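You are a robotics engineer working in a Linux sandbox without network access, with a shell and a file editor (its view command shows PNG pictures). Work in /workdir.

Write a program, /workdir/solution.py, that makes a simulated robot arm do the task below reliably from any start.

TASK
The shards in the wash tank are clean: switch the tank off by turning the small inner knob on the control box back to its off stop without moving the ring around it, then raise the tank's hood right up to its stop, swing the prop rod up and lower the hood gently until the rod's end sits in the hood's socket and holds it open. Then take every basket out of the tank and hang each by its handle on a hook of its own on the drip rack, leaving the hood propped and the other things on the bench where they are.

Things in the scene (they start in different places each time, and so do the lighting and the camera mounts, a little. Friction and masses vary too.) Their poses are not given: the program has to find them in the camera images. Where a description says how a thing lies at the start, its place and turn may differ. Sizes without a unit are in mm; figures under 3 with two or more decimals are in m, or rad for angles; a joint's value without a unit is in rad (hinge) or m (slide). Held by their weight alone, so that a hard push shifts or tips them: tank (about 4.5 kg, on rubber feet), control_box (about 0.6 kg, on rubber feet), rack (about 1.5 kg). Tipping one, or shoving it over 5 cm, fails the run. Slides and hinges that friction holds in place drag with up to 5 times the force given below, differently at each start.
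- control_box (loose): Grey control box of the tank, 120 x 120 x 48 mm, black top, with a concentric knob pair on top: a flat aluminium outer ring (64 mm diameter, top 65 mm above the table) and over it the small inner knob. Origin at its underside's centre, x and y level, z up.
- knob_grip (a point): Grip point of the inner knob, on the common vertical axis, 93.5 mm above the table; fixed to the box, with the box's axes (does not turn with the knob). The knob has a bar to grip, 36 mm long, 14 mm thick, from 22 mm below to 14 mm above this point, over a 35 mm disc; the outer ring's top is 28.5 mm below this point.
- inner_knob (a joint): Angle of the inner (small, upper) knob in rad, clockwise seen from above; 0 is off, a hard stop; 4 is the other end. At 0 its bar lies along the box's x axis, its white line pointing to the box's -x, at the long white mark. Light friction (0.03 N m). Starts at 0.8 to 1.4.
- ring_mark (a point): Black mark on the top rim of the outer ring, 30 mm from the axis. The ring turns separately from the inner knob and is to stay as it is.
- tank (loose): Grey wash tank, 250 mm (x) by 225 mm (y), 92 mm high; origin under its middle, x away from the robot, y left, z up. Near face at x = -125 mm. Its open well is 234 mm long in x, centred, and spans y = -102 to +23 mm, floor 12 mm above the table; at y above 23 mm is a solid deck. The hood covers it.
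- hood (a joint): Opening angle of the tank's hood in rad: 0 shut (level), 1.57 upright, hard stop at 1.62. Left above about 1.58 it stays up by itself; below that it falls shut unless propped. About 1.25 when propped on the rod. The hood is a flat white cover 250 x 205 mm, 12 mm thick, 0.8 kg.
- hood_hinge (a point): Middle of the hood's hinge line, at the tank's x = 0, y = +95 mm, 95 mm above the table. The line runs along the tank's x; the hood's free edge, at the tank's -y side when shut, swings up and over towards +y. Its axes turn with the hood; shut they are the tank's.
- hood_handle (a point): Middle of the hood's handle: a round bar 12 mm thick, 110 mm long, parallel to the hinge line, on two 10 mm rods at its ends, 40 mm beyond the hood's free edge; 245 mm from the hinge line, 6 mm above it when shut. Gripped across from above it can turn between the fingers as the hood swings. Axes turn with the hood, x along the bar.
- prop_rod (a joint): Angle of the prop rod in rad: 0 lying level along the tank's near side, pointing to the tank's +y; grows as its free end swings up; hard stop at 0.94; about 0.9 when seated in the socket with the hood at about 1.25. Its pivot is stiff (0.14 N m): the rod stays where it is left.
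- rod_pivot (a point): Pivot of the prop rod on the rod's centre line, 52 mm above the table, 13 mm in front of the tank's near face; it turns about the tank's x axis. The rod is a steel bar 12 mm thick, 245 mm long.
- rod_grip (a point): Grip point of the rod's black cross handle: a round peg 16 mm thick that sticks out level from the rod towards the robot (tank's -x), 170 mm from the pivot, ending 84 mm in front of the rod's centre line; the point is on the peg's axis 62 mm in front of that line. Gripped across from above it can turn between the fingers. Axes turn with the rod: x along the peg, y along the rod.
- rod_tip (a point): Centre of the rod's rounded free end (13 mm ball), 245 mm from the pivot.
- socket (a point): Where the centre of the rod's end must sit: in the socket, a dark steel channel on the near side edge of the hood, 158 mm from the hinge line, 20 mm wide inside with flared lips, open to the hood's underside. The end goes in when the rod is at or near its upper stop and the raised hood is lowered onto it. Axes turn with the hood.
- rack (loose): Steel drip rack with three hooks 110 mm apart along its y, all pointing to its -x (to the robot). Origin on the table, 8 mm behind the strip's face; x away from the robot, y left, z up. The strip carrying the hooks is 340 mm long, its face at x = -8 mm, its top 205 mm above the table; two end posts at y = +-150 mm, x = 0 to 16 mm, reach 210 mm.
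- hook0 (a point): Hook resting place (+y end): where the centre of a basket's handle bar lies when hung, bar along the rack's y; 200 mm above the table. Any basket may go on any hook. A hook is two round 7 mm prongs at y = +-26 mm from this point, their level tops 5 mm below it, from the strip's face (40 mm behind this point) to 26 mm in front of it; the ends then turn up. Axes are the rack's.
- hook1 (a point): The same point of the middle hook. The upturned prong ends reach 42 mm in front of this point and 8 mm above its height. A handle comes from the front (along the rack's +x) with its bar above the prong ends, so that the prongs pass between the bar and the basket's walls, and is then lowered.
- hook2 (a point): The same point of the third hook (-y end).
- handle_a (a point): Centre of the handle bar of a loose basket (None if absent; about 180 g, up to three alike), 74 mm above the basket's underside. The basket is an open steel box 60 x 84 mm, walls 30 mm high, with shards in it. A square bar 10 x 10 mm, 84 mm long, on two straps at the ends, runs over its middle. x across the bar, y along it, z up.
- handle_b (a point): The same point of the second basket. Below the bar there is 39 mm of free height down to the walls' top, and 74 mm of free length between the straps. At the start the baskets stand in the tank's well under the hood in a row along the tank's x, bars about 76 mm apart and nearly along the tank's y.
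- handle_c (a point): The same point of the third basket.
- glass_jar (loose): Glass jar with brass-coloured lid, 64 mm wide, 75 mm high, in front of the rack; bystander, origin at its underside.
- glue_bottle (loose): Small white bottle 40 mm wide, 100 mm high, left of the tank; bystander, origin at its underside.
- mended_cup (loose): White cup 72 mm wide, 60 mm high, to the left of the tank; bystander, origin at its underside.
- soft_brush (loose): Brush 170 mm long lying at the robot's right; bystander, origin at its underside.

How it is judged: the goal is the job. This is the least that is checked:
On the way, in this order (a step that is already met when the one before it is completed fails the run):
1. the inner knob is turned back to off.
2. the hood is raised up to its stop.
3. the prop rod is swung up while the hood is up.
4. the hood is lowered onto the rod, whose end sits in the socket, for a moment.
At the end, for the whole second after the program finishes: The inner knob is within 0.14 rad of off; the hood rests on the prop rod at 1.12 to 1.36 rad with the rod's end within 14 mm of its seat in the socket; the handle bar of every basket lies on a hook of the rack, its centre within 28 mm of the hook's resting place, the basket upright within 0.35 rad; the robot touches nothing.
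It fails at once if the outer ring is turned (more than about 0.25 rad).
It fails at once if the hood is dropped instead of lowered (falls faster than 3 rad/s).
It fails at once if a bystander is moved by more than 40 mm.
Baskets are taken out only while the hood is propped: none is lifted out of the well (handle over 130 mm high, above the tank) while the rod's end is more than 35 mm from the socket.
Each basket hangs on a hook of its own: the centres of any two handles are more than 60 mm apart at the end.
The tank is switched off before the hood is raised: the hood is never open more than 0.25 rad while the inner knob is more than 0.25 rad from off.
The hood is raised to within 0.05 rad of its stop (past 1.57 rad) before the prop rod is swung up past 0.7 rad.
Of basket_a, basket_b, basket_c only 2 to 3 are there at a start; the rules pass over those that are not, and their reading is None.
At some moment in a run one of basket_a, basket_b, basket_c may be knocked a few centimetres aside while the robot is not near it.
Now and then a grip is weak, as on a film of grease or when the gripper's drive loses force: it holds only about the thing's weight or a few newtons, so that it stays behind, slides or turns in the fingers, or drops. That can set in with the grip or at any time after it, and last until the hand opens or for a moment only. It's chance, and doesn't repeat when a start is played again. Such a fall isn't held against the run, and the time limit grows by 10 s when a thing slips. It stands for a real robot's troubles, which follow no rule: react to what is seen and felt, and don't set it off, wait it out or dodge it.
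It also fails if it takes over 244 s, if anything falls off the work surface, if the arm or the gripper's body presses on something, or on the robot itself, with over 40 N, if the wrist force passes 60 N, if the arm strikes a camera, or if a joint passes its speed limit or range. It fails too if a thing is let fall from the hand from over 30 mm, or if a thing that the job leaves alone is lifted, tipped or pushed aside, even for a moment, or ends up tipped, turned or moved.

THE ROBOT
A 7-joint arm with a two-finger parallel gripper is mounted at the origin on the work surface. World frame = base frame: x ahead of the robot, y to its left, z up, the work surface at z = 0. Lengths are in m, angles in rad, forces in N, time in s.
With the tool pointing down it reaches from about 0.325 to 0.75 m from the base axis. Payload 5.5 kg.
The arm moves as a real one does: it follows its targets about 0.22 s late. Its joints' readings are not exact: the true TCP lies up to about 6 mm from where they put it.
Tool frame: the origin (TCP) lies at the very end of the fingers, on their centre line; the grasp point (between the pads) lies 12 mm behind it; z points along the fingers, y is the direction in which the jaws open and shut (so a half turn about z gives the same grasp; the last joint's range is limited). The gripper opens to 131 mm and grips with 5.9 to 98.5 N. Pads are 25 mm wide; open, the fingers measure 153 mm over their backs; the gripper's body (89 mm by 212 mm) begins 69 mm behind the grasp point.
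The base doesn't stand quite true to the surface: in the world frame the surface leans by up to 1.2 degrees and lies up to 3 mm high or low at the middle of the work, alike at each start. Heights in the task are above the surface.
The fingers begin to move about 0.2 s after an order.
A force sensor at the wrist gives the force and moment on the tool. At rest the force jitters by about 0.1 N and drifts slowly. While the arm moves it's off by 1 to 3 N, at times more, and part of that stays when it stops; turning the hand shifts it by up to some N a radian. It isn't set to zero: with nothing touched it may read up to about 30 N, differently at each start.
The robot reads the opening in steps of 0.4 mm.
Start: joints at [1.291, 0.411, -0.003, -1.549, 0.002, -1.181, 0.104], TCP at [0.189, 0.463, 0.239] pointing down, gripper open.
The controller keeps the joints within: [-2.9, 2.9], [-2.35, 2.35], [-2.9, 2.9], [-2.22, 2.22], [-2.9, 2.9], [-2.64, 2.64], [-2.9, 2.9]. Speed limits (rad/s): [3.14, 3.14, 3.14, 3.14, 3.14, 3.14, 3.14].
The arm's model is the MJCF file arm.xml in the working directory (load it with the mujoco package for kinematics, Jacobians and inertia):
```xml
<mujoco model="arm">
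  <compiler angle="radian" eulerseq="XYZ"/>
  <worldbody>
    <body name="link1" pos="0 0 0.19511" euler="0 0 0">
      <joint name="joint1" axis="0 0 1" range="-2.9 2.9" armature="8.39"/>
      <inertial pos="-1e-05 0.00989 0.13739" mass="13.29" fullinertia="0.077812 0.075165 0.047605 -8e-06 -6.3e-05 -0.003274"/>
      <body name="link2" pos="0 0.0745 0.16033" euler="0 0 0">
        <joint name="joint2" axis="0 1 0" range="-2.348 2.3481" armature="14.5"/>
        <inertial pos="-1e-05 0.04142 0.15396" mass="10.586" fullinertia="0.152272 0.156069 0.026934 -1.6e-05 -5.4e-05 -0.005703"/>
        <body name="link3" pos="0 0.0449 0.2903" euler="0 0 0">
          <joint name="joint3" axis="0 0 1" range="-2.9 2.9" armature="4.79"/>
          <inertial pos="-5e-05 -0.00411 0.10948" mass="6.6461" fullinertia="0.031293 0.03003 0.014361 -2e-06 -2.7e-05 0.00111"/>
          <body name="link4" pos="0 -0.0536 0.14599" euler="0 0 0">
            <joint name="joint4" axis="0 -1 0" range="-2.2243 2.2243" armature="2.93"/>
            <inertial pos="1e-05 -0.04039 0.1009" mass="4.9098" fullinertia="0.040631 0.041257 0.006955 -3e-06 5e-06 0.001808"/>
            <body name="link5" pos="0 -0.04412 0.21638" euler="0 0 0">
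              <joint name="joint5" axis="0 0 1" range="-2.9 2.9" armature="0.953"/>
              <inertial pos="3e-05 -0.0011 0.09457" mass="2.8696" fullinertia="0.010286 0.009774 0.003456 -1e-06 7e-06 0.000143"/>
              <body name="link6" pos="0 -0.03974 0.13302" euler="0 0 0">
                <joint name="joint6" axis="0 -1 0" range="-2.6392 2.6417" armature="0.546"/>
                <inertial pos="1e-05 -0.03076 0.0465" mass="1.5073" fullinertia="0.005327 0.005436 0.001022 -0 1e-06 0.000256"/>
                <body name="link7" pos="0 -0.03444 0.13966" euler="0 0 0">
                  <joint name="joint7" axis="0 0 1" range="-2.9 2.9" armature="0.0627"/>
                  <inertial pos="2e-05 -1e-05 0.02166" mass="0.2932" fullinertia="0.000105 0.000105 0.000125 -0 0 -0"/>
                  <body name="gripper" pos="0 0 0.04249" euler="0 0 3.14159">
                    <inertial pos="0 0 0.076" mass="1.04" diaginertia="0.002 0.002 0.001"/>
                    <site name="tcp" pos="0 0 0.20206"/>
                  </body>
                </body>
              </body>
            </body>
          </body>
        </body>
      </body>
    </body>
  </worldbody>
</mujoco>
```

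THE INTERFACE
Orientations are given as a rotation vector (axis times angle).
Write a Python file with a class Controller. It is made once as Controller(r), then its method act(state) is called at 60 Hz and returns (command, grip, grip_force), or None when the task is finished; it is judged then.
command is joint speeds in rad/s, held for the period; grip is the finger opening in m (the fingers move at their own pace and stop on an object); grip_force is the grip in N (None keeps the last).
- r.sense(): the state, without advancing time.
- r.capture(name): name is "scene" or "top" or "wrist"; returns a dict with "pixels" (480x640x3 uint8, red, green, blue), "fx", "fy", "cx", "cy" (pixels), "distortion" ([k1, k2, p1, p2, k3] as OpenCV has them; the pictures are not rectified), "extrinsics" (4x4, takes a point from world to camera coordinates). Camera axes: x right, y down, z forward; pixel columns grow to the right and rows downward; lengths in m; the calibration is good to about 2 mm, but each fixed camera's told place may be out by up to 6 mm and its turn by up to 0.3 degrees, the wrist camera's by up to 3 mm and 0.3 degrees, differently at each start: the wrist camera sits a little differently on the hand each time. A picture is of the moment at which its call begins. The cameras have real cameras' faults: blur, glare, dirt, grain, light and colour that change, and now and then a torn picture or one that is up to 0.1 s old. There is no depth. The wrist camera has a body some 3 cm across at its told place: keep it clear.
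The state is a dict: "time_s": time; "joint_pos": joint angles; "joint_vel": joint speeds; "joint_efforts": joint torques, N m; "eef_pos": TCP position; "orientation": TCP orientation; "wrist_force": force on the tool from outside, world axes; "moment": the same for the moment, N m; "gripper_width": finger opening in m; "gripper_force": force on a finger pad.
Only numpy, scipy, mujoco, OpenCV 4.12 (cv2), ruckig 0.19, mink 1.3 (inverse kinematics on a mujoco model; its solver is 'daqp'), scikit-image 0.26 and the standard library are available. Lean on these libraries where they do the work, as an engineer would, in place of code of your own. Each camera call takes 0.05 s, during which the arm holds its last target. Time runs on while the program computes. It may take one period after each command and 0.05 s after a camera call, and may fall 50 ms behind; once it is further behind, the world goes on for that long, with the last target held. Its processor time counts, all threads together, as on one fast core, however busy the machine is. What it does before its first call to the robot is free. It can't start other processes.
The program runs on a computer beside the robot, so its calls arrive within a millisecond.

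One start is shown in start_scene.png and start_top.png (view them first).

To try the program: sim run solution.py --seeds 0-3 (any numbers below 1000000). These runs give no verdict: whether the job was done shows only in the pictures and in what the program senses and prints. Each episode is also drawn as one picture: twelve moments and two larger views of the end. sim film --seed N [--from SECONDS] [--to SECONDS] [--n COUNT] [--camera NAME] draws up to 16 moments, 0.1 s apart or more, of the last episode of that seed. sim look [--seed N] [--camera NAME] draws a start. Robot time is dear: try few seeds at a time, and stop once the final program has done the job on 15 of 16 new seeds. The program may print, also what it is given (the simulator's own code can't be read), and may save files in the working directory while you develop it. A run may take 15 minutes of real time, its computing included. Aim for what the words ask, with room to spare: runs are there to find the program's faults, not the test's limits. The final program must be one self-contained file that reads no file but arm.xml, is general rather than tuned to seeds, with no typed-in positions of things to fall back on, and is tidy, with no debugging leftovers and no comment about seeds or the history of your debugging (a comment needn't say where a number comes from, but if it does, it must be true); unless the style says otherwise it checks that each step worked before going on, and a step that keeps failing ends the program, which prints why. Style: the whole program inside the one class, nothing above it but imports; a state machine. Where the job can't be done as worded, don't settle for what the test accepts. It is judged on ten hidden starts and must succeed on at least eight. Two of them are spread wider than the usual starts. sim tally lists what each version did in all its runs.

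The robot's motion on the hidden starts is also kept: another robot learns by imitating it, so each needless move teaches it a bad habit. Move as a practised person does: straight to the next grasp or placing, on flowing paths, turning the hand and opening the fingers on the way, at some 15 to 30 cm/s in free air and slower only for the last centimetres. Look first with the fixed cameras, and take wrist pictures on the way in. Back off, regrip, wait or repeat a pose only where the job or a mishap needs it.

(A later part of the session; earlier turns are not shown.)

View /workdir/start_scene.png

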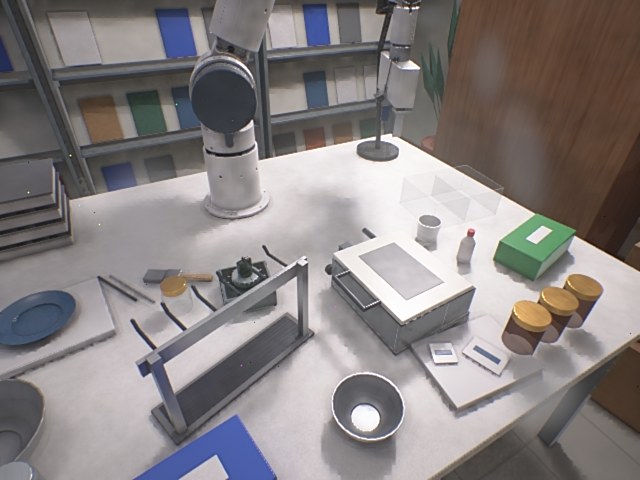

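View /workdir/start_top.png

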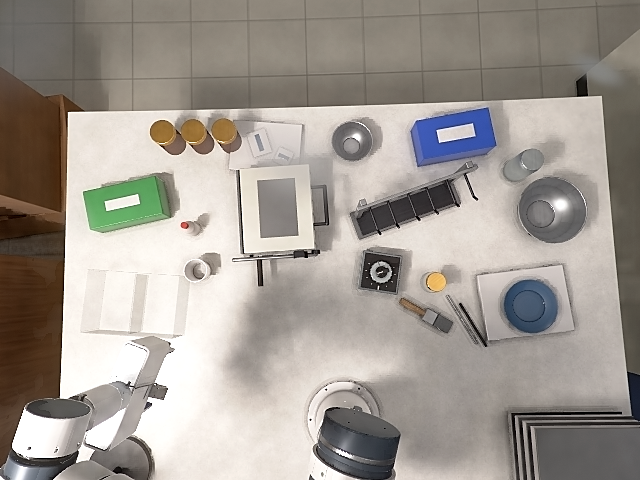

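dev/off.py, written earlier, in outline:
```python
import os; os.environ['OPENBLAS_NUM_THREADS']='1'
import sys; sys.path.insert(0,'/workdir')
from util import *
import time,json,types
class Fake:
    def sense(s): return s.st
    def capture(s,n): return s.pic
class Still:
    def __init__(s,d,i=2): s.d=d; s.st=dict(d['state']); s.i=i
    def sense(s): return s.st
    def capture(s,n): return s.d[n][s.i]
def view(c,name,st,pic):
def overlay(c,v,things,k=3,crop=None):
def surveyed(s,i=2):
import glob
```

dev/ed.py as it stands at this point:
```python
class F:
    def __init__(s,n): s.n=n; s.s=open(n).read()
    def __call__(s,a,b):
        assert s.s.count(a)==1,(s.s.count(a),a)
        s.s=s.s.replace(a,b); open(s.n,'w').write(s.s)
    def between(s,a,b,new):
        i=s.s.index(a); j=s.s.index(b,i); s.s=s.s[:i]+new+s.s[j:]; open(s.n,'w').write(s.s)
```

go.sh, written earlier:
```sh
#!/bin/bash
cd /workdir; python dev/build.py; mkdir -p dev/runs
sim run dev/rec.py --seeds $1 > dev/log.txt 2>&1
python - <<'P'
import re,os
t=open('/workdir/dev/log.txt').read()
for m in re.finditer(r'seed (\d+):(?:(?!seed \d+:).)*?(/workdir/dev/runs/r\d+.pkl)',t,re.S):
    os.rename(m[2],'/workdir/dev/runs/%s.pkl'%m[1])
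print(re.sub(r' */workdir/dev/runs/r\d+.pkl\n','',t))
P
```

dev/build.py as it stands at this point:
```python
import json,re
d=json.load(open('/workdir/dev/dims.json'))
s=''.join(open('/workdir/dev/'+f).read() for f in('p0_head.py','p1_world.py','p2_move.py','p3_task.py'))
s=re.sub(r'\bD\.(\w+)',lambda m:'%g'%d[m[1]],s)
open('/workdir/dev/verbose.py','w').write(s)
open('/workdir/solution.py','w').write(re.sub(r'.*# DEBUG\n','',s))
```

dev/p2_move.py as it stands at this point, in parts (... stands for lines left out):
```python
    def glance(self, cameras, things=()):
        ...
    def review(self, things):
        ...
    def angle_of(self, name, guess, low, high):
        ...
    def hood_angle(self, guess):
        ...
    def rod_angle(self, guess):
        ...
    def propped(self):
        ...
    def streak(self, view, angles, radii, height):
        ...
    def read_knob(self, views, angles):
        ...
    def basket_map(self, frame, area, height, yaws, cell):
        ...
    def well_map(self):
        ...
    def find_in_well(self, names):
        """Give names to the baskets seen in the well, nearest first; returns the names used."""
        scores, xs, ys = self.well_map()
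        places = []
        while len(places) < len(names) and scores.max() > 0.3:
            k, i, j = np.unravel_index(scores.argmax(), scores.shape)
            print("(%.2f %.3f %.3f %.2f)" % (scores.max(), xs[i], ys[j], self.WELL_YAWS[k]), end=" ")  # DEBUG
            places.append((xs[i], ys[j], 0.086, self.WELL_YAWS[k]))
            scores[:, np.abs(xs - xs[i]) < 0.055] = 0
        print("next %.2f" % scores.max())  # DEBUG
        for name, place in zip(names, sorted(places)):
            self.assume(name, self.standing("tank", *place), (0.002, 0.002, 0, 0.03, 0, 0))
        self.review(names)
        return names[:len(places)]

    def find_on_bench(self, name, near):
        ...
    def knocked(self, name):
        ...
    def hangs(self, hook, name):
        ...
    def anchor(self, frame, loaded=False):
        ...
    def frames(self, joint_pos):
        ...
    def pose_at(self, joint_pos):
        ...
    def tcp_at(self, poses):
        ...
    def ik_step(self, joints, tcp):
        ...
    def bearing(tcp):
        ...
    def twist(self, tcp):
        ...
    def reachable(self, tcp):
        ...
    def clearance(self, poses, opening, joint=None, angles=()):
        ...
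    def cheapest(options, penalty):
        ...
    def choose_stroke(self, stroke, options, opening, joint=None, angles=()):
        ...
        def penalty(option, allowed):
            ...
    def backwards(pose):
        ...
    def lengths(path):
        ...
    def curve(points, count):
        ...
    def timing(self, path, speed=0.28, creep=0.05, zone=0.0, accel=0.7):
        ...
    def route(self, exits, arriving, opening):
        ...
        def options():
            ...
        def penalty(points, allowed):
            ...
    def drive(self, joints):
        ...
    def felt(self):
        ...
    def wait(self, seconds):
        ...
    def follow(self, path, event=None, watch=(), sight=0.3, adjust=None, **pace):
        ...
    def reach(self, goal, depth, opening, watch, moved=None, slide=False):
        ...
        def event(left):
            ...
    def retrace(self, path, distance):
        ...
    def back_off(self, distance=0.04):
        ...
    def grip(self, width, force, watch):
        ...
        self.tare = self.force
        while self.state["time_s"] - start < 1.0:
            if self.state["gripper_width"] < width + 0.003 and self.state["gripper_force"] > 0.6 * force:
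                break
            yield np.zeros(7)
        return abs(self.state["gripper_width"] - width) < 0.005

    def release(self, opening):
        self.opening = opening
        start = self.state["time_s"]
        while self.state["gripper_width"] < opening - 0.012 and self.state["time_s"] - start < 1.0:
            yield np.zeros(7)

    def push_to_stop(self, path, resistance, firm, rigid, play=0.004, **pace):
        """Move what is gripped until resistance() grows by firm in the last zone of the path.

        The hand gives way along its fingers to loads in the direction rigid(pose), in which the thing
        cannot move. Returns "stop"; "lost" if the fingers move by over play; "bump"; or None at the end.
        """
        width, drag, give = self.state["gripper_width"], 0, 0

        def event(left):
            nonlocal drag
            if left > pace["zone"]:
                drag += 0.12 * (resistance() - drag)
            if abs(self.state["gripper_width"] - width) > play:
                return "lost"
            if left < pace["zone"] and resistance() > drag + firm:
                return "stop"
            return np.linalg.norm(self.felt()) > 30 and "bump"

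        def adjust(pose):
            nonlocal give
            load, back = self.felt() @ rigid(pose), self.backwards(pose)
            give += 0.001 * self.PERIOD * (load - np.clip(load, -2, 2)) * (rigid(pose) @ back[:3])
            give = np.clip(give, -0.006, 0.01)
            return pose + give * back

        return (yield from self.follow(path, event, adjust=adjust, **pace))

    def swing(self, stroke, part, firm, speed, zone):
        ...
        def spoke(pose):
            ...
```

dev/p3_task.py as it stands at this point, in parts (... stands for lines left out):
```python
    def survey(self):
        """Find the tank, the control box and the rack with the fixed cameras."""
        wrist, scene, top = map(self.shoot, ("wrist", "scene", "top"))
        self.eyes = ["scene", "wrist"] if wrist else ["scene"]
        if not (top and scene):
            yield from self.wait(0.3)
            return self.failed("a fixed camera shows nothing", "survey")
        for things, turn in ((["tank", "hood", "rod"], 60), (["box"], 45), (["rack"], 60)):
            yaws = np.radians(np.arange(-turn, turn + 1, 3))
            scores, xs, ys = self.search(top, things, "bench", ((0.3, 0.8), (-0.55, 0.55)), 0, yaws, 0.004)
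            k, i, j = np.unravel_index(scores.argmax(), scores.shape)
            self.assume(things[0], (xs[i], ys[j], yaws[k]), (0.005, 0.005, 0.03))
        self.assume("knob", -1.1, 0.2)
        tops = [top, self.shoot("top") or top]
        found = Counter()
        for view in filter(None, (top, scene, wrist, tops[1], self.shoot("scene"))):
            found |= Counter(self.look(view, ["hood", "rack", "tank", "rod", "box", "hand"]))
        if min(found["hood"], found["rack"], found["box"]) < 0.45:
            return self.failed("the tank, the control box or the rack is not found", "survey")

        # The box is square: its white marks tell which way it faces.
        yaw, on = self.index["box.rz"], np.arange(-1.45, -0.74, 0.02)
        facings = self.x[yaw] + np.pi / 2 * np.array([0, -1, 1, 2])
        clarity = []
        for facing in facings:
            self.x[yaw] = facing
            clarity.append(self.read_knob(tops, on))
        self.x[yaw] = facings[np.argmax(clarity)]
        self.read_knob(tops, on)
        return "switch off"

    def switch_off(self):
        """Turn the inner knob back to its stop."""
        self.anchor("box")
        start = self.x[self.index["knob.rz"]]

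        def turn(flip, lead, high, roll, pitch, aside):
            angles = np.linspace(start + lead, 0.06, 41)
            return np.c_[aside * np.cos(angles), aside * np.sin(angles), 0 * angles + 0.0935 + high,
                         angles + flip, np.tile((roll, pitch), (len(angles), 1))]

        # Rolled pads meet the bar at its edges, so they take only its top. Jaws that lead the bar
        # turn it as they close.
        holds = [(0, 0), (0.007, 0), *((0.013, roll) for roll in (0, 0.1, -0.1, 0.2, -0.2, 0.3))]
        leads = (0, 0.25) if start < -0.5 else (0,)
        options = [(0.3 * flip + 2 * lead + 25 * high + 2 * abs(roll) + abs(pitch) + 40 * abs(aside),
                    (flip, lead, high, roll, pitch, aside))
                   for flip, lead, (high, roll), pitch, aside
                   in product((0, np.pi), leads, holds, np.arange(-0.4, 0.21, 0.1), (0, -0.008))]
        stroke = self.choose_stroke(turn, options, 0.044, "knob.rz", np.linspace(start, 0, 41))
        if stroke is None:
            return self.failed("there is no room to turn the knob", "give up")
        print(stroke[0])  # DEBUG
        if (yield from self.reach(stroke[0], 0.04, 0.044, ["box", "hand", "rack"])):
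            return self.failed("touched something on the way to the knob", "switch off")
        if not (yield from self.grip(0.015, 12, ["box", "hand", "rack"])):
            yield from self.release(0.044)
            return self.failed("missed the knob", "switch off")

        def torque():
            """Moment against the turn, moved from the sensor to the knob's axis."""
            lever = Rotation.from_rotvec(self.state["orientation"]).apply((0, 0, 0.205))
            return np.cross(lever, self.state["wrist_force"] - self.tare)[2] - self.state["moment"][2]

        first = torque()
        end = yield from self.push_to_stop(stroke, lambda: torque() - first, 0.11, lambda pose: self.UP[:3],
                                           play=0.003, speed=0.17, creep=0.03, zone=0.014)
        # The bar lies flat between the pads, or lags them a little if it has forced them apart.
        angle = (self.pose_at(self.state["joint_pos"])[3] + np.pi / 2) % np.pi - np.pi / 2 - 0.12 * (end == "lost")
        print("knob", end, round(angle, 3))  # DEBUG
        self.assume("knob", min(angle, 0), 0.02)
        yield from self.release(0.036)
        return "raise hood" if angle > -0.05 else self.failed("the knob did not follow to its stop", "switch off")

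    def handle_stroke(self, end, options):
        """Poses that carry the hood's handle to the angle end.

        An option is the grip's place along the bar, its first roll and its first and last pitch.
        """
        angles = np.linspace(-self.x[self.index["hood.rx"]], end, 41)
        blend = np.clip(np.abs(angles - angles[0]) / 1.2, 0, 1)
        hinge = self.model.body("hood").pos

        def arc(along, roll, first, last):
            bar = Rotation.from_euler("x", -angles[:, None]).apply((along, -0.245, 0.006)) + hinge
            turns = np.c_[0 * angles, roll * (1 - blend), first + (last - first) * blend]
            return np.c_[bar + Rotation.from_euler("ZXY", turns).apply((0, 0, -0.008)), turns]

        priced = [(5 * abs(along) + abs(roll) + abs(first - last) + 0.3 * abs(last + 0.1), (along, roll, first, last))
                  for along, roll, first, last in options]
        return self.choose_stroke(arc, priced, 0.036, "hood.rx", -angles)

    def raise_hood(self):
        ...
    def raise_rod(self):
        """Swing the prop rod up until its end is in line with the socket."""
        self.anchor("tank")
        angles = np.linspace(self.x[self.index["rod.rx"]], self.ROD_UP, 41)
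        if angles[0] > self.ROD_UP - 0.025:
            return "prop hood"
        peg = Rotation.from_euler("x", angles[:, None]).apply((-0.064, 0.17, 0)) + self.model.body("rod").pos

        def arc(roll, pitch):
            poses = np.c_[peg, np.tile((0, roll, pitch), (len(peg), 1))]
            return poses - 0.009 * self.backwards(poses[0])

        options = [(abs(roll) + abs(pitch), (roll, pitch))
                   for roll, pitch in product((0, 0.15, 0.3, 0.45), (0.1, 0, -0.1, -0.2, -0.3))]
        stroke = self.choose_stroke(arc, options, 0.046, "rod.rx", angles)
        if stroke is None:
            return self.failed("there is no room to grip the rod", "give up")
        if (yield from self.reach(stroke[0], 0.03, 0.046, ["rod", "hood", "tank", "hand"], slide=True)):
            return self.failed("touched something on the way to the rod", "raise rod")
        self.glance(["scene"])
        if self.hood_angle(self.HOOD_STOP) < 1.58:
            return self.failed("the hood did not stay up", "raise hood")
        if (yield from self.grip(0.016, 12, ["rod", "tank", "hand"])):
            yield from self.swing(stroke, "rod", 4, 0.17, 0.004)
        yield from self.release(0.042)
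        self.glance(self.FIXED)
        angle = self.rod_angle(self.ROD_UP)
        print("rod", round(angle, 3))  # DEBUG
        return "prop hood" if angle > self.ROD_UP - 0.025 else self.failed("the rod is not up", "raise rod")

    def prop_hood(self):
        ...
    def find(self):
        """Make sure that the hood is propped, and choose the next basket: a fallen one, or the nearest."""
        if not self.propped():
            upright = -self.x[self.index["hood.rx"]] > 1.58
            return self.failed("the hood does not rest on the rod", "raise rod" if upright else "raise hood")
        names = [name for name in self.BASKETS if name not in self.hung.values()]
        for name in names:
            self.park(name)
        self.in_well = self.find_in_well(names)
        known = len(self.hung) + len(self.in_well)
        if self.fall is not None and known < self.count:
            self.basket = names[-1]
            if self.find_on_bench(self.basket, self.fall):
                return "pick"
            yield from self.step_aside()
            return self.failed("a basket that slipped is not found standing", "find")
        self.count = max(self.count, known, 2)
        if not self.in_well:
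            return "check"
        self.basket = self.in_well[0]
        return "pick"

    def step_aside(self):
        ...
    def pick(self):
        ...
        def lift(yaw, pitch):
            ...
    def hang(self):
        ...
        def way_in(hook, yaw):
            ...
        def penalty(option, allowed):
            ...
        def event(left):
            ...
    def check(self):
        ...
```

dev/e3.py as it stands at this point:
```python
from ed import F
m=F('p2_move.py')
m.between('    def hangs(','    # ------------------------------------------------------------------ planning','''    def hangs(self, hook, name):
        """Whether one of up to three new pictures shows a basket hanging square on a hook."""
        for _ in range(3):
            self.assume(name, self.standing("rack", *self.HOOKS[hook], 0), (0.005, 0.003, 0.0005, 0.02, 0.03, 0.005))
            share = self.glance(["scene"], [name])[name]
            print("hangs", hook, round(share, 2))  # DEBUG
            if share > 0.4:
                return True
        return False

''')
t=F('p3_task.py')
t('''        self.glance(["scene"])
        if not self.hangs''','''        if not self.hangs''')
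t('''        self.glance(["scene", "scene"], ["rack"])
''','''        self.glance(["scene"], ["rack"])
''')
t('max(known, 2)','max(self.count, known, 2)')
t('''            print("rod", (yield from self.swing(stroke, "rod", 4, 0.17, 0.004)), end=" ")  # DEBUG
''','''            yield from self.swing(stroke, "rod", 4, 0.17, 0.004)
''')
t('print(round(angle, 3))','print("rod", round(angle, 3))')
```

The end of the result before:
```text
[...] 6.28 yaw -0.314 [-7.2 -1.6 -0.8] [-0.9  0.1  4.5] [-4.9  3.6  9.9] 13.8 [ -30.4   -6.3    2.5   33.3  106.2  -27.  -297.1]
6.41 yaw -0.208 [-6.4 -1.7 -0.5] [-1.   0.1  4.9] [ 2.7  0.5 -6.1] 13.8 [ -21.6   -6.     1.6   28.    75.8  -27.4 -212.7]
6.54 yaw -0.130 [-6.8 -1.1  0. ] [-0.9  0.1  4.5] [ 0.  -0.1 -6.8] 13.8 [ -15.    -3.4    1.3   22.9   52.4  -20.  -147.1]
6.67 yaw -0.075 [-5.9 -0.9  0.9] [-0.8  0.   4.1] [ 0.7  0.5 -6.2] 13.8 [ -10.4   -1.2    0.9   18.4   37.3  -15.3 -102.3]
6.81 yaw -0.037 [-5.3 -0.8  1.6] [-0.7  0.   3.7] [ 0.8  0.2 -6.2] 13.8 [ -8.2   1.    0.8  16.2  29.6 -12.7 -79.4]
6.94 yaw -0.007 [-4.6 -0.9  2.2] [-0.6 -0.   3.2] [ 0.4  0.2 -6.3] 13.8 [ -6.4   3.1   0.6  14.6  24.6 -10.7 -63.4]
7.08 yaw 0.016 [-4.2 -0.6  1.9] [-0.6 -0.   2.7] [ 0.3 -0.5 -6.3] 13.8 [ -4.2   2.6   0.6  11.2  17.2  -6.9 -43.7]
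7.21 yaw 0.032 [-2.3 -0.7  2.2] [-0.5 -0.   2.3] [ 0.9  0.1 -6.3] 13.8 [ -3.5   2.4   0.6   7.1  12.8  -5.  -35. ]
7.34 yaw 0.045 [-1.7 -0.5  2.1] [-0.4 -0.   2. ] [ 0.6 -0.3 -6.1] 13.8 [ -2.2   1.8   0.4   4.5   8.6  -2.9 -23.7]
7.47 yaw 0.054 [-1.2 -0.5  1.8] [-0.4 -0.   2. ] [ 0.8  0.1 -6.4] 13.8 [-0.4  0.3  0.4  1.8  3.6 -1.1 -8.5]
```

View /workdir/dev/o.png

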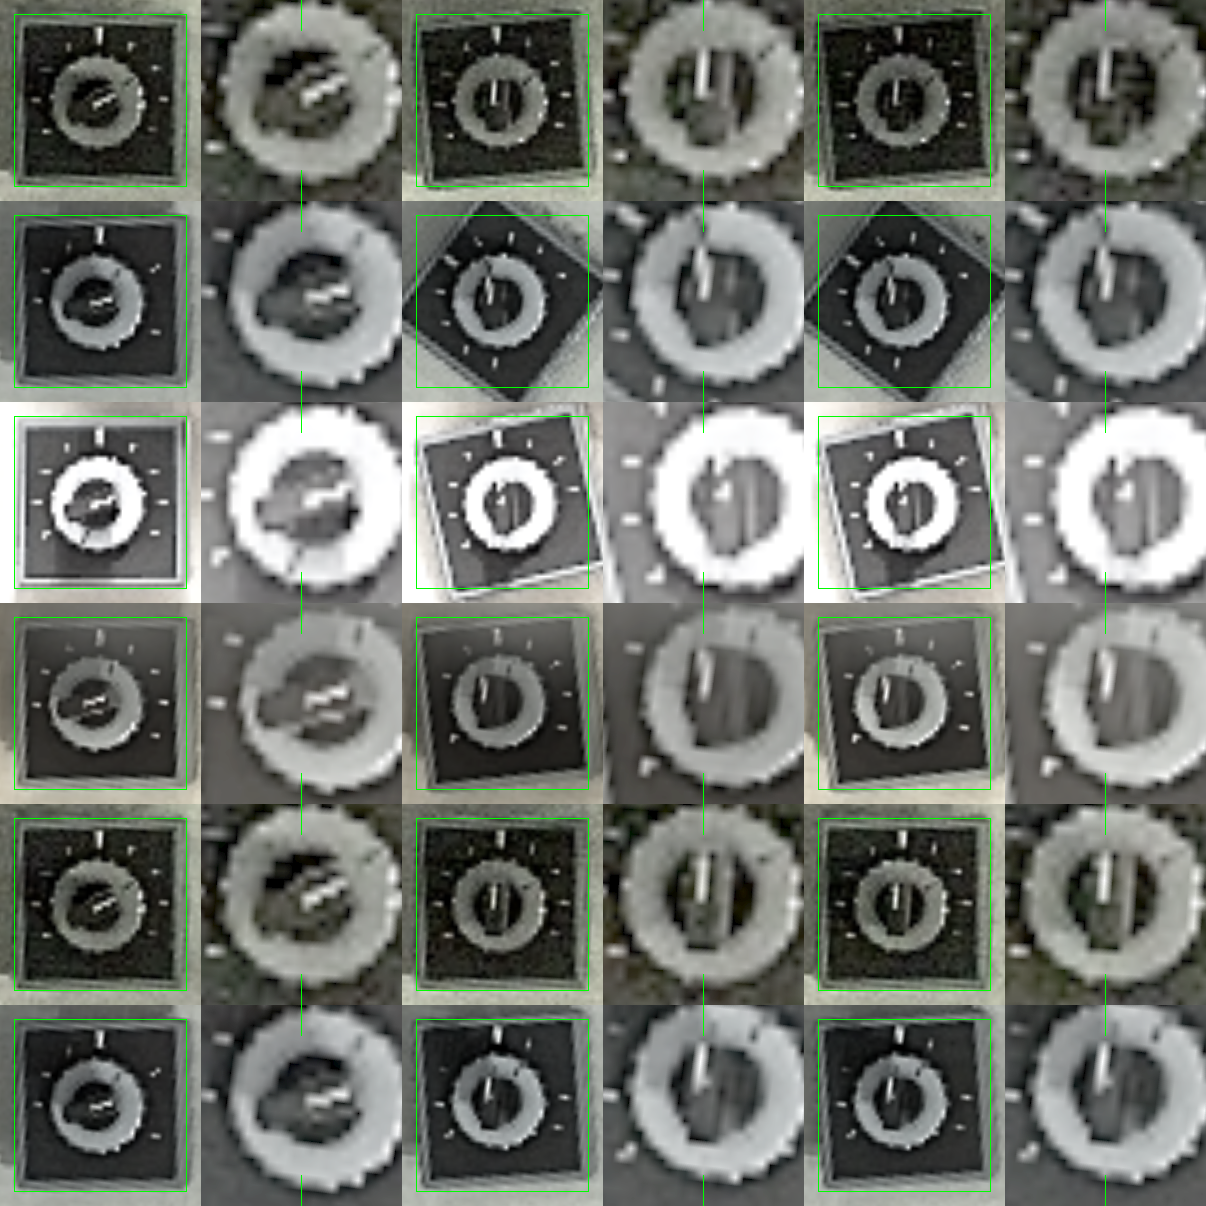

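```bash
cd /workdir/dev && cat > t20.py <<'E'
from off import *
from scipy.optimize import least_squares
from scipy.signal import lfilter
for s in [2,3,18,22,'old1']:
    A,_=readrun(s,False); T=np.array([a[1]['time_s'] for a in A]); Q=np.array([a[1]['joint_pos'] for a in A]); G=np.array([a[3] for a in A]); free=np.array([a[1]['gripper_force']<1 or a[4]=='hang' for a in A])
    t=np.arange(0,T[-1],.002); k=np.clip(np.searchsorted(T,t,'right')-1,0,None); prev=np.vstack([G[:1],G[:-1]])
    U=prev[k]+(G[k]-prev[k])*np.clip((t-T[k])*60,0,1)[:,None]
    out=[]
    for j in range(7):
        def f(p):
            a=np.exp(-.002/p[1]); y=lfilter([1-a],[1,-a],U[:,j]-U[0,j])+U[0,j]; v=np.interp(T-p[0],t,np.gradient(y,t))
            return (np.interp(T-p[0],t,y)-p[2]*np.tanh(v/.02)+p[3]-Q[:,j])[free]
        r=least_squares(f,[.11,.11,0,0]); out.append('%.3f+%.3f=%.3f f%.1f e%.1f'%(r.x[0],r.x[1],r.x[0]+r.x[1],r.x[2]*1e3,np.std(r.fun)*1e3))
    print(s,' | '.join(out))
E
python t20.py
```

```text
2 0.107+0.111=0.218 f1.5 e2.5 | 0.144+0.081=0.225 f1.4 e3.3 | 0.026+1.032=1.058 f8.7 e0.6 | 0.097+0.122=0.219 f1.8 e2.7 | 0.083+0.137=0.219 f2.4 e1.9 | 0.094+0.124=0.218 f0.8 e2.0 | 0.089+0.126=0.215 f1.5 e1.4
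3 0.108+0.109=0.217 f2.2 e2.6 | 0.139+0.087=0.225 f1.3 e3.2 | 0.072+0.769=0.841 f7.1 e0.8 | 0.097+0.122=0.219 f1.6 e2.7 | 0.087+0.136=0.223 f1.7 e1.8 | 0.091+0.127=0.218 f0.6 e1.9 | 0.087+0.127=0.214 f1.5 e2.0
18 0.107+0.110=0.217 f1.9 e2.6 | 0.130+0.087=0.217 f2.8 e3.8 | 0.028+1.065=1.093 f7.9 e0.8 | 0.097+0.120=0.217 f2.1 e2.6 | 0.087+0.129=0.216 f2.4 e1.9 | 0.092+0.125=0.217 f0.9 e1.8 | 0.081+0.132=0.213 f2.2 e2.0
22 0.112+0.104=0.216 f2.0 e2.5 | 0.130+0.092=0.223 f1.8 e3.2 | 0.191+0.573=0.764 f0.1 e0.7 | 0.097+0.121=0.218 f1.8 e3.1 | 0.095+0.129=0.224 f1.1 e1.7 | 0.094+0.124=0.219 f0.3 e2.1 | 0.093+0.125=0.219 f0.7 e1.7
old1 0.103+0.110=0.212 f2.5 e2.3 | 0.134+0.087=0.221 f2.2 e3.3 | 0.009+1.029=1.038 f8.1 e0.8 | 0.097+0.121=0.219 f1.8 e2.8 | 0.087+0.131=0.218 f2.7 e1.7 | 0.096+0.125=0.221 f0.2 e2.0 | 0.083+0.131=0.215 f1.1 e1.6
```

```bash
cd /workdir/dev && cat > e4.py <<'E'
from ed import F
m=F('p2_move.py')
m('''    def push_to_stop(self, path, resistance, firm, rigid, play=0.004, **pace):''','''    def push_to_stop(self, path, resistance, firm, rigid, loads=(-2, 2), play=0.004, **pace):''')
m('''        The hand gives way along its fingers to loads in the direction rigid(pose), in which the thing
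        cannot move. Returns "stop"; "lost" if the fingers move by over play; "bump"; or None at the end.
''','''        The thing cannot move in the direction rigid(pose): the hand shifts along its fingers to keep
        the load that way within loads.
        Returns "stop"; "lost" if the fingers move by over play; "bump"; or None at the path's end.
''')
m('np.clip(load, -2, 2)','np.clip(load, *loads)')
m('> 30 and "bump"','> 35 and "bump"')
m('scores.max() > 0.3:','scores.max() > 0.38:')
m('''"""Give names to the baskets seen in the well, nearest first; returns the names used."""''','''"""Give names to the baskets seen in the well; returns the names used.

        Those by the rod or the hood come first: the hand leans to grip them, so they need the near hooks.
        """''')
m('''zip(names, sorted(places))''','''zip(names, sorted(places, key=lambda place: (place[0] > -0.045, -place[1])))''')
t=F('p3_task.py')
t('max(self.count, known, 2)','max(known, 2)')
t('a fallen one, or the nearest','a fallen one, or one in the well')
t.between('    def switch_off(','    def handle_stroke(','''    def switch_off(self):
        """Turn the inner knob back to its stop, pressing down so that the light box stays put."""
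        self.anchor("box")
        start = self.x[self.index["knob.rz"]]

        def turn(flip, lead, high, roll, pitch, aside):
            angles = np.linspace(start + lead, 0.14, 41)
            return np.c_[aside * np.cos(angles), aside * np.sin(angles), high + np.linspace(0.097, 0.093, 41),
                         angles + flip, np.tile((roll, pitch), (41, 1))]

        # Rolled pads meet the bar at its edges, so they take only its top. Jaws that lead the bar
        # turn it as they close.
        holds = [(0, 0), (0.006, 0), *((0.011, roll) for roll in (0, 0.1, -0.1, 0.2, -0.2, 0.3))]
        leads = (0, 0.25) if start < -0.5 else (0,)
        options = [(0.3 * flip + 2 * lead + 25 * high + 4 * abs(roll) + 3 * abs(pitch) + 40 * abs(aside),
                    (flip, lead, high, roll, pitch, aside))
                   for flip, lead, (high, roll), pitch, aside
                   in product((0, np.pi), leads, holds, np.arange(-0.4, 0.21, 0.1), (0, -0.008))]
        stroke = self.choose_stroke(turn, options, 0.044, "knob.rz", np.linspace(start, 0, 41))
        if stroke is None:
            return self.failed("there is no room to turn the knob", "give up")
        print(stroke[0])  # DEBUG
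        if (yield from self.reach(stroke[0], 0.04, 0.044, ["box", "hand", "rack"])):
            return self.failed("touched something on the way to the knob", "switch off")
        if not (yield from self.grip(0.015, 12, ["box", "hand", "rack"])):
            yield from self.release(0.044)
            return self.failed("missed the knob", "switch off")

        def torque():
            """Moment against the turn, moved from the sensor to the knob's axis."""
            lever = Rotation.from_rotvec(self.state["orientation"]).apply((0, 0, 0.205))
            return np.cross(lever, self.state["wrist_force"] - self.tare)[2] - self.state["moment"][2]

        first = torque()
        end = yield from self.push_to_stop(stroke, lambda: torque() - first, 0.12, lambda pose: self.UP[:3],
                                           loads=(8, 30), play=0.004, creep=0.03, zone=0.022,
                                           speed=0.18 / (1 + 2 * np.hypot(*stroke[0, 4:])))
        # The box may have given way, so the hand's turn is taken from where the box is seen now.
        before = self.x[self.joints("box")]  # DEBUG
        self.assume("box", self.x[self.joints("box")], (0.004, 0.004, 0.08))
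        self.assume("knob", 0, 0.02)
        seen = self.glance([*self.eyes, *self.eyes], ["box"])["box"]
        self.anchor("box")
        # The bar lies flat between the pads, or lags them a little if it has forced them apart.
        angle = (self.pose_at(self.state["joint_pos"])[3] + np.pi / 2) % np.pi - np.pi / 2 - 0.15 * (end == "lost")
        print("knob", end, round(angle, 3), round(seen, 2), self.x[self.joints("box")] - before)  # DEBUG
        self.assume("knob", min(angle, 0), 0.02)
        yield from self.release(0.036)
        if angle < -0.06 or (end != "stop" and seen < 0.5):
            return self.failed("the knob is not at its stop", "switch off")
        return "raise hood"

''')
E
python e4.py; cat > t3.py <<'E'
# planner dry run on static captures
from off import *
class C(Controller):
    def reach(s,*a,**k): raise KeyError
    def choose_stroke(s,*a):
        t=time.time(); r=super().choose_stroke(*a); t=time.time()-t
        if r is not None: print('gap %.1f t %.2f'%(1e3*s.clearance(r,*a[2:])[0].min(),t),end=' ')
        return r
import off; off.Controller=C
for sd in eval(sys.argv[1]):
    c=surveyed(sd); print(sd,end=' ')
    for st in (c.switch_off,c.raise_hood)[:int(sys.argv[2])]:
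        try: next(st())
        except (KeyError,StopIteration): pass
E
python t3.py "range(24)" 1; python - <<'E'
import sys; sys.path.insert(0,'/workdir/dev')
from off import *
for s in [2,3,18,22]:
    A,P=readrun(s); c=Controller(Fake())
    L=[p for p in P if p[6]=='switch off'][-3:]
    for p in L:
        c.x=p[4].copy(); c.cov=p[5].astype(float); v=view(c,p[1],p[2],p[3])
        if not v: continue
        b=c.x[c.joints('box')].copy(); o=[]
        for d in (0,.1,-.15):
            c.x=p[4].copy(); c.cov=p[5].astype(float)
            c.assume('box',b+[.003,-.003,d],(.004,.004,.08)); f=c.look(v,['box']); o+=[np.round(c.x[c.joints('box')]-b,4),round(float(f.get('box',0)),2)]
        print(s,p[1],*o)
E
```

```text
0 gap 20.0 t 0.00 [ 0.    -0.     0.097 -0.89   0.    -0.   ]
1 gap 20.0 t 0.00 [ 0.    -0.     0.097 -1.11   0.    -0.   ]
2 gap 20.0 t 0.00 [ 0.    -0.     0.097 -1.07   0.    -0.   ]
3 gap 19.2 t 0.01 [ 0.    -0.     0.097 -1.04   0.    -0.   ]
4 gap 20.0 t 0.00 [ 0.    -0.     0.097 -0.93   0.    -0.   ]
5 gap 17.3 t 0.00 [ 0.    -0.     0.097 -1.23   0.    -0.   ]
6 gap 19.2 t 0.00 [ 0.    -0.     0.097 -0.85   0.    -0.   ]
7 gap 14.2 t 0.01 [ 0.    -0.     0.097 -0.85   0.    -0.1  ]
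8 gap 20.0 t 0.00 [ 0.    -0.     0.097 -1.21   0.    -0.   ]
9 gap 11.5 t 0.00 [ 0.    -0.     0.097 -0.87   0.    -0.   ]
10 gap 13.9 t 0.02 [ 0.    -0.     0.097 -0.54   0.    -0.1  ]
11 gap 20.0 t 0.00 [ 0.    -0.     0.097 -1.05   0.    -0.   ]
12 gap 13.4 t 0.09 [ 0.    -0.     0.108 -1.25   0.3   -0.   ]
13 gap 20.0 t 0.00 [ 0.    -0.     0.097 -1.13   0.    -0.   ]
14 gap 20.0 t 0.00 [ 0.    -0.     0.097 -1.19   0.    -0.   ]
15 gap 15.5 t 0.04 [ 0.    -0.     0.097 -0.82   0.    -0.2  ]
16 gap 12.2 t 0.02 [ 0.    -0.     0.108 -1.39  -0.1   -0.   ]
17 gap 11.5 t 0.01 [ 0.    -0.     0.097 -0.85   0.    -0.1  ]
18 gap 11.1 t 0.06 [ 0.    -0.     0.108 -1.29   0.2   -0.   ]
19 gap 20.0 t 0.00 [ 0.    -0.     0.097 -1.13   0.    -0.   ]
20 gap 11.1 t 0.39 [-0.0042  0.0068  0.108  -1.02    0.3    -0.1   ]
21 gap 13.0 t 0.02 [ 0.    -0.     0.108 -1.27  -0.1   -0.   ]
22 gap 20.0 t 0.00 [ 0.    -0.     0.097 -1.27   0.    -0.   ]
23 gap 10.4 t 0.00 [ 0.    -0.     0.097 -1.23   0.    -0.   ]
2 wrist [ 0.0017 -0.0039 -0.0088] 0.9 [ 0.0023 -0.0044 -0.014 ] 0.75 [ 0.0026 -0.0055 -0.0269] 0.77
2 scene [ 0.0026 -0.0008 -0.0187] 0.81 [ 0.0016 -0.001  -0.0089] 0.77 [ 0.0029 -0.001  -0.0219] 0.75
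2 scene [ 0.0028 -0.0009 -0.0206] 0.71 [ 0.0012 -0.0001  0.015 ] 0.62 [ 0.0029 -0.001  -0.024 ] 0.79
3 wrist [ 0.0022 -0.0043 -0.0052] 0.65 [ 0.0019 -0.0019  0.0086] 0.53 [ 0.0023 -0.0043 -0.0276] 0.42
3 scene [ 0.0008 -0.0004 -0.0103] 0.67 [ 0.0014 -0.0014  0.0417] 0.67 [ 0.0024 -0.0008 -0.027 ] 0.7
3 scene [ 0.0022 -0.0018 -0.056 ] 0.67 [ 0.0014 -0.0023  0.008 ] 0.69 [ 0.0022 -0.001  -0.0226] 0.58
18 scene [ 0.0006 -0.0002  0.001 ] 0.7 [0.0006 0.0002 0.0048] 0.72 [ 0.0011 -0.0005 -0.0394] 0.54
18 scene [ 0.0006 -0.0003 -0.002 ] 0.69 [0.0006 0.0001 0.0076] 0.62 [ 0.0011 -0.0009 -0.0283] 0.46
18 scene [ 0.0005 -0.0003 -0.0042] 0.66 [0.0006 0.0003 0.0044] 0.65 [ 0.0011 -0.0007 -0.0336] 0.52
22 scene [ 0.002  -0.0008  0.0099] 0.79 [ 0.0017 -0.0005  0.0169] 0.7 [ 0.0015  0.0002 -0.0174] 0.73
22 scene [ 0.001  -0.0004  0.0036] 0.82 [ 0.0016 -0.0004  0.0127] 0.75 [ 0.0014  0.0001 -0.0129] 0.7
22 scene [ 0.0013 -0.0003 -0.0022] 0.89 [ 0.0015 -0.0001  0.0081] 0.72 [ 0.0031  0.0002 -0.0201] 0.59
```

```bash
cd /workdir/dev && cat > e5.py <<'E'
from ed import F
m=F('p2_move.py')
m('''    def release(self, opening):
        self.opening = opening
        start = self.state["time_s"]
''','''    def release(self, opening, cameras=()):
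        """Open the fingers, and take pictures while they start to move."""
        self.opening = opening
        start = self.state["time_s"]
        yield np.zeros(7)
        self.glance(cameras)
''')
t=F('p3_task.py')
t('''        # The box may have given way''','''        yield from self.release(0.036, ["scene", "scene"])
        # The box may have given way''')
t('self.glance([*self.eyes, *self.eyes], ["box"])["box"]','self.review(["box"])["box"]')
t('''        yield from self.release(0.036)
        if angle''','''        if angle''')
t('''        yield from self.release(0.036)
        if end in ("lost", "bump"):
            yield from self.back_off()
        self.glance(self.FIXED)
''','''        yield from self.release(0.036, self.FIXED)
        if end in ("lost", "bump"):
            yield from self.back_off()
            self.glance(self.FIXED)
''')
t('''        yield from self.release(0.042)
        self.glance(self.FIXED)
''','''        yield from self.release(0.042, self.FIXED)
''')
E
python e5.py; cat > judge.py <<'E'
# end-of-run evidence: box before/after, knob, first/last top picture difference, rack close-up
from off import *
rows=[]
for s in eval(sys.argv[1]):
    A,P=readrun(s); c=Controller(Fake()); x=[p for p in P if p[6]=='switch off'][2][4]
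    tops=[p for p in P if p[1]=='top']; row=[]
    for q in (tops[0],tops[2]):
        c.x=x.copy(); v=view(c,q[1],q[2],q[3]); c.pose_model(c.x,v.state)
        g=np.linspace(-.07,.07,300); im=c.sample(v,v.pixels,c.plane('box',g,g,.048)); cv2.rectangle(im,(22,22),(278,278),(0,255,0)); row.append(im)
    g=np.linspace(-.035,.035,300); k=c.sample(v,v.pixels,c.plane('box',g,g,.1075)); k=(255*(k/255.)**.6).astype(np.uint8); cv2.line(k,(150,0),(150,40),(0,255,0)); cv2.line(k,(150,260),(150,300),(0,255,0)); row.append(k)
    for cam in('top','scene'):
        L=[p[3]['pixels'] for p in P if p[1]==cam]; a,b=(cv2.cvtColor(p,cv2.COLOR_RGB2GRAY).astype(float) for p in(L[0],L[-1])); a*=np.median(b)/np.median(a)
        d=np.clip(np.dstack([a,b,b]),0,255).astype(np.uint8)
        row.append(d[40:340,70:570] if cam=='top' else d[140:440,70:570])
    cv2.putText(row[0],str(s),(30,50),0,1,(255,0,0),2); rows.append(np.hstack(row))
save('dev/o.png',np.vstack(rows))
E
./go.sh 3,12,15,20 | grep -v -E "^ *(hangs|propped|next)"; python judge.py "[3,12,15,20]"
```

View /workdir/dev/o.png

```text
seed 3: ran (53.59 s, 1.77 s of it while the program computed)
  peaks (forces smoothed over 0.04 s; joint_speed as a share of its limit): {'wrist_N': 26.42, 'joint_speed': 0.44}
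  printed:
    [ 0.    -0.     0.097 -1.04   0.    -0.   ]
    [0.0 switch off] knob lost -0.432 0.7 [ 0.001  0.    -0.008]
    6.7 s, switch off: the knob is not at its stop
    [ 0.    -0.     0.097 -0.432  0.    -0.   ]
    knob None -0.031 0.77 [ 0.003 -0.001  0.165]
    [ 0.001 -0.15   0.093  0.     0.    -0.1  ]
    [9.7 raise hood] hood stop 1.618
    [15.7 raise rod] rod 0.89
    [21.3 prop hood] prop stop
    (0.66 0.072 -0.022 0.00) (0.59 -0.002 -0.034 0.00) (0.58 -0.076 -0.036 0.06) next 0.00
    [-0.     0.002 -0.002 -1.571  0.     0.6  ]
    [26.1 pick] 0.63/0.00 [29.8 hang] 0.43/0.58 0.26/0.65 0.13/0.75 0.02/0.78 hang (0, 3.141592653589793) stop [-0.047  0.11   0.199 -3.141  0.     0.002] [ 0.    -0.001  0.002  0.     0.     0.607]
    (0.59 -0.002 -0.034 0.00) (0.55 0.070 -0.018 0.00) next 0.10
    [-0.     0.001 -0.003 -1.571  0.     0.25 ]
    [33.9 pick] 0.77/0.00 [37.2 hang] 0.43/0.76 0.25/0.69 0.11/0.67 0.02/0.66 hang (1, 3.141592653589793) stop [-0.048 -0.001  0.2    3.14   0.001  0.001] [-0.    -0.001  0.003  0.     0.     0.24 ]
    (0.51 -0.002 -0.034 0.00) next 0.16
    [-0.     0.    -0.003 -1.571  0.     0.1  ]
    [42.1 pick] 0.83/0.00 [45.7 hang] 0.43/0.78 0.26/0.66 0.11/0.75 0.02/0.53 hang (2, 3.141592653589793) stop [-0.048 -0.111  0.2    3.141  0.001  0.   ] [-0.    -0.     0.004  0.     0.     0.103]
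    [50.8 check] hangs 0 0.69
    [51.8 done] The job is done.
seed 12: ran (57.28 s, 1.7 s of it while the program computed)
  peaks (forces smoothed over 0.04 s; joint_speed as a share of its limit): {'wrist_N': 33.5, 'joint_speed': 0.48}
  printed:
    [ 0.    -0.     0.108 -1.25   0.3   -0.   ]
    [0.0 switch off] knob stop 0.063 0.78 [0.004 0.002 0.025]
    [ 0.001 -0.15   0.093  0.     0.    -0.1  ]
    [8.1 raise hood] hood stop 1.622
    [14.4 raise rod] rod 0.869
    20.2 s, raise rod: the rod is not up
    rod 0.875
    22.9 s, raise rod: the rod is not up
    rod 0.882
    24.2 s, raise rod: the rod is not up
    rod 0.892
    [25.5 prop hood] prop stop
    (0.65 0.018 -0.040 0.06) (0.64 -0.052 -0.042 0.00) (0.53 0.078 -0.044 0.00) next 0.00
    [-0.     0.001 -0.003 -1.571  0.     0.35 ]
    [30.4 pick] 0.58/0.00 [33.9 hang] 0.43/0.71 0.34/0.72 0.26/0.81 0.17/0.71 0.12/0.73 0.05/0.66 0.02/0.59 hang (0, 3.141592653589793) stop [-0.046  0.11   0.201 -3.141  0.001  0.004] [ 0.    -0.002  0.004  0.     0.     0.347]
    (0.69 0.080 -0.044 0.00) (0.67 0.018 -0.040 0.00) next 0.11
    [-0.     0.    -0.003 -1.571  0.     0.05 ]
    [37.8 pick] 0.73/0.00 [41.0 hang] 0.43/0.69 0.34/0.72 0.25/0.72 0.17/0.77 0.11/0.71 0.05/0.69 0.02/0.62 hang (1, 3.141592653589793) stop [-0.048 -0.002  0.201  3.14   0.002  0.002] [-0.    -0.002  0.004  0.     0.     0.044]
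    (0.65 0.080 -0.044 0.00) next 0.11
    [-0.     0.    -0.003 -1.571  0.     0.   ]
    [45.6 pick] 0.87/0.00 [49.3 hang] 0.43/0.75 0.34/0.69 0.25/0.66 0.17/0.73 0.11/0.73 0.04/0.66 0.02/0.59 hang (2, 3.141592653589793) stop [-0.048 -0.111  0.201  3.141  0.002  0.001] [ 0.    -0.001  0.004  0.     0.    -0.001]
    [54.5 check] hangs 0 0.8
    [55.5 done] The job is done.
seed 15: ran (42.78 s, 1.64 s of it while the program computed)
  peaks (forces smoothed over 0.04 s; joint_speed as a share of its limit): {'wrist_N': 23.62, 'joint_speed': 0.55}
  printed:
    [ 0.    -0.     0.097 -0.82   0.    -0.2  ]
    [0.0 switch off] knob stop 0.009 0.95 [ 0.     0.    -0.003]
    [ 0.001 -0.15   0.093  0.     0.    -0.1  ]
    [6.8 raise hood] hood stop 1.621
    [13.0 raise rod] rod 0.903
    [18.8 prop hood] prop stop
    (0.73 -0.002 -0.024 -0.06) (0.59 0.074 -0.044 0.00) next 0.15
    [-0.     0.001 -0.003 -1.571  0.     0.25 ]
    [24.0 pick] 0.61/0.00 [27.6 hang] 0.43/0.66 0.26/0.75 0.13/0.73 0.03/0.63 hang (0, 3.141592653589793) stop [-0.047  0.108  0.2    3.14   0.003  0.002] [-0.    -0.001  0.004  0.     0.     0.257]
    (0.43 0.082 -0.058 0.00) next 0.16
    [-0.     0.    -0.003 -1.571  0.     0.   ]
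    [31.9 pick] 0.76/0.00 [35.2 hang] 0.43/0.68 0.26/0.71 0.12/0.79 0.02/0.74 hang (1, 3.141592653589793) stop [-0.048 -0.001  0.2    3.141  0.002  0.001] [-0.     0.001  0.003  0.     0.     0.007]
    [40.0 check] hangs 0 0.73
    [41.0 done] The job is done.
seed 20: ran (44.42 s, 1.82 s of it while the program computed)
  peaks (forces smoothed over 0.04 s; joint_speed as a share of its limit): {'wrist_N': 30.57, 'joint_speed': 0.35}
  printed:
    [-0.004  0.007  0.108 -1.02   0.3   -0.1  ]
    [0.0 switch off] knob None 0.093 0.86 [0.003 0.001 0.044]
    [ 0.001 -0.152  0.093  0.    -0.2   -0.1  ]
    [9.1 raise hood] hood stop 1.607
    [15.6 raise rod] rod 0.896
    [21.5 prop hood] prop stop
    (0.68 0.004 -0.050 0.00) (0.55 -0.078 -0.050 0.06) next 0.20
    [-0.     0.001 -0.003 -1.571  0.     0.4  ]
    [26.6 pick] 0.57/0.00 [30.1 hang] 0.43/0.65 0.36/0.70 0.27/0.65 0.19/0.69 0.14/0.71 0.07/0.72 0.03/0.66 0.01/0.67 hang (0, 3.141592653589793) stop [-0.047  0.109  0.2    3.141  0.001  0.002] [-0.    -0.001  0.003  0.     0.     0.392]
    (0.62 0.004 -0.052 0.00) next 0.20
    [-0.     0.    -0.003 -1.571  0.     0.   ]
    [34.1 pick] 0.65/0.00 [37.2 hang] 0.43/0.59 0.34/0.68 0.25/0.68 0.17/0.68 0.12/0.79 0.05/0.77 0.02/0.43 hang (1, 3.141592653589793) stop [-0.047 -0.001  0.2   -3.141  0.001  0.002] [ 0.    -0.     0.004  0.     0.    -0.008]
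    [41.7 check] hangs 0 0.84
    [42.7 done] The job is done.
seed 3 drawn, picture: /workdir/pics/film_42_3.png
seed 12 drawn, picture: /workdir/pics/film_42_12.png
seed 15 drawn, picture: /workdir/pics/film_42_15.png
seed 20 drawn, picture: /workdir/pics/film_42_20.png
4 run
```

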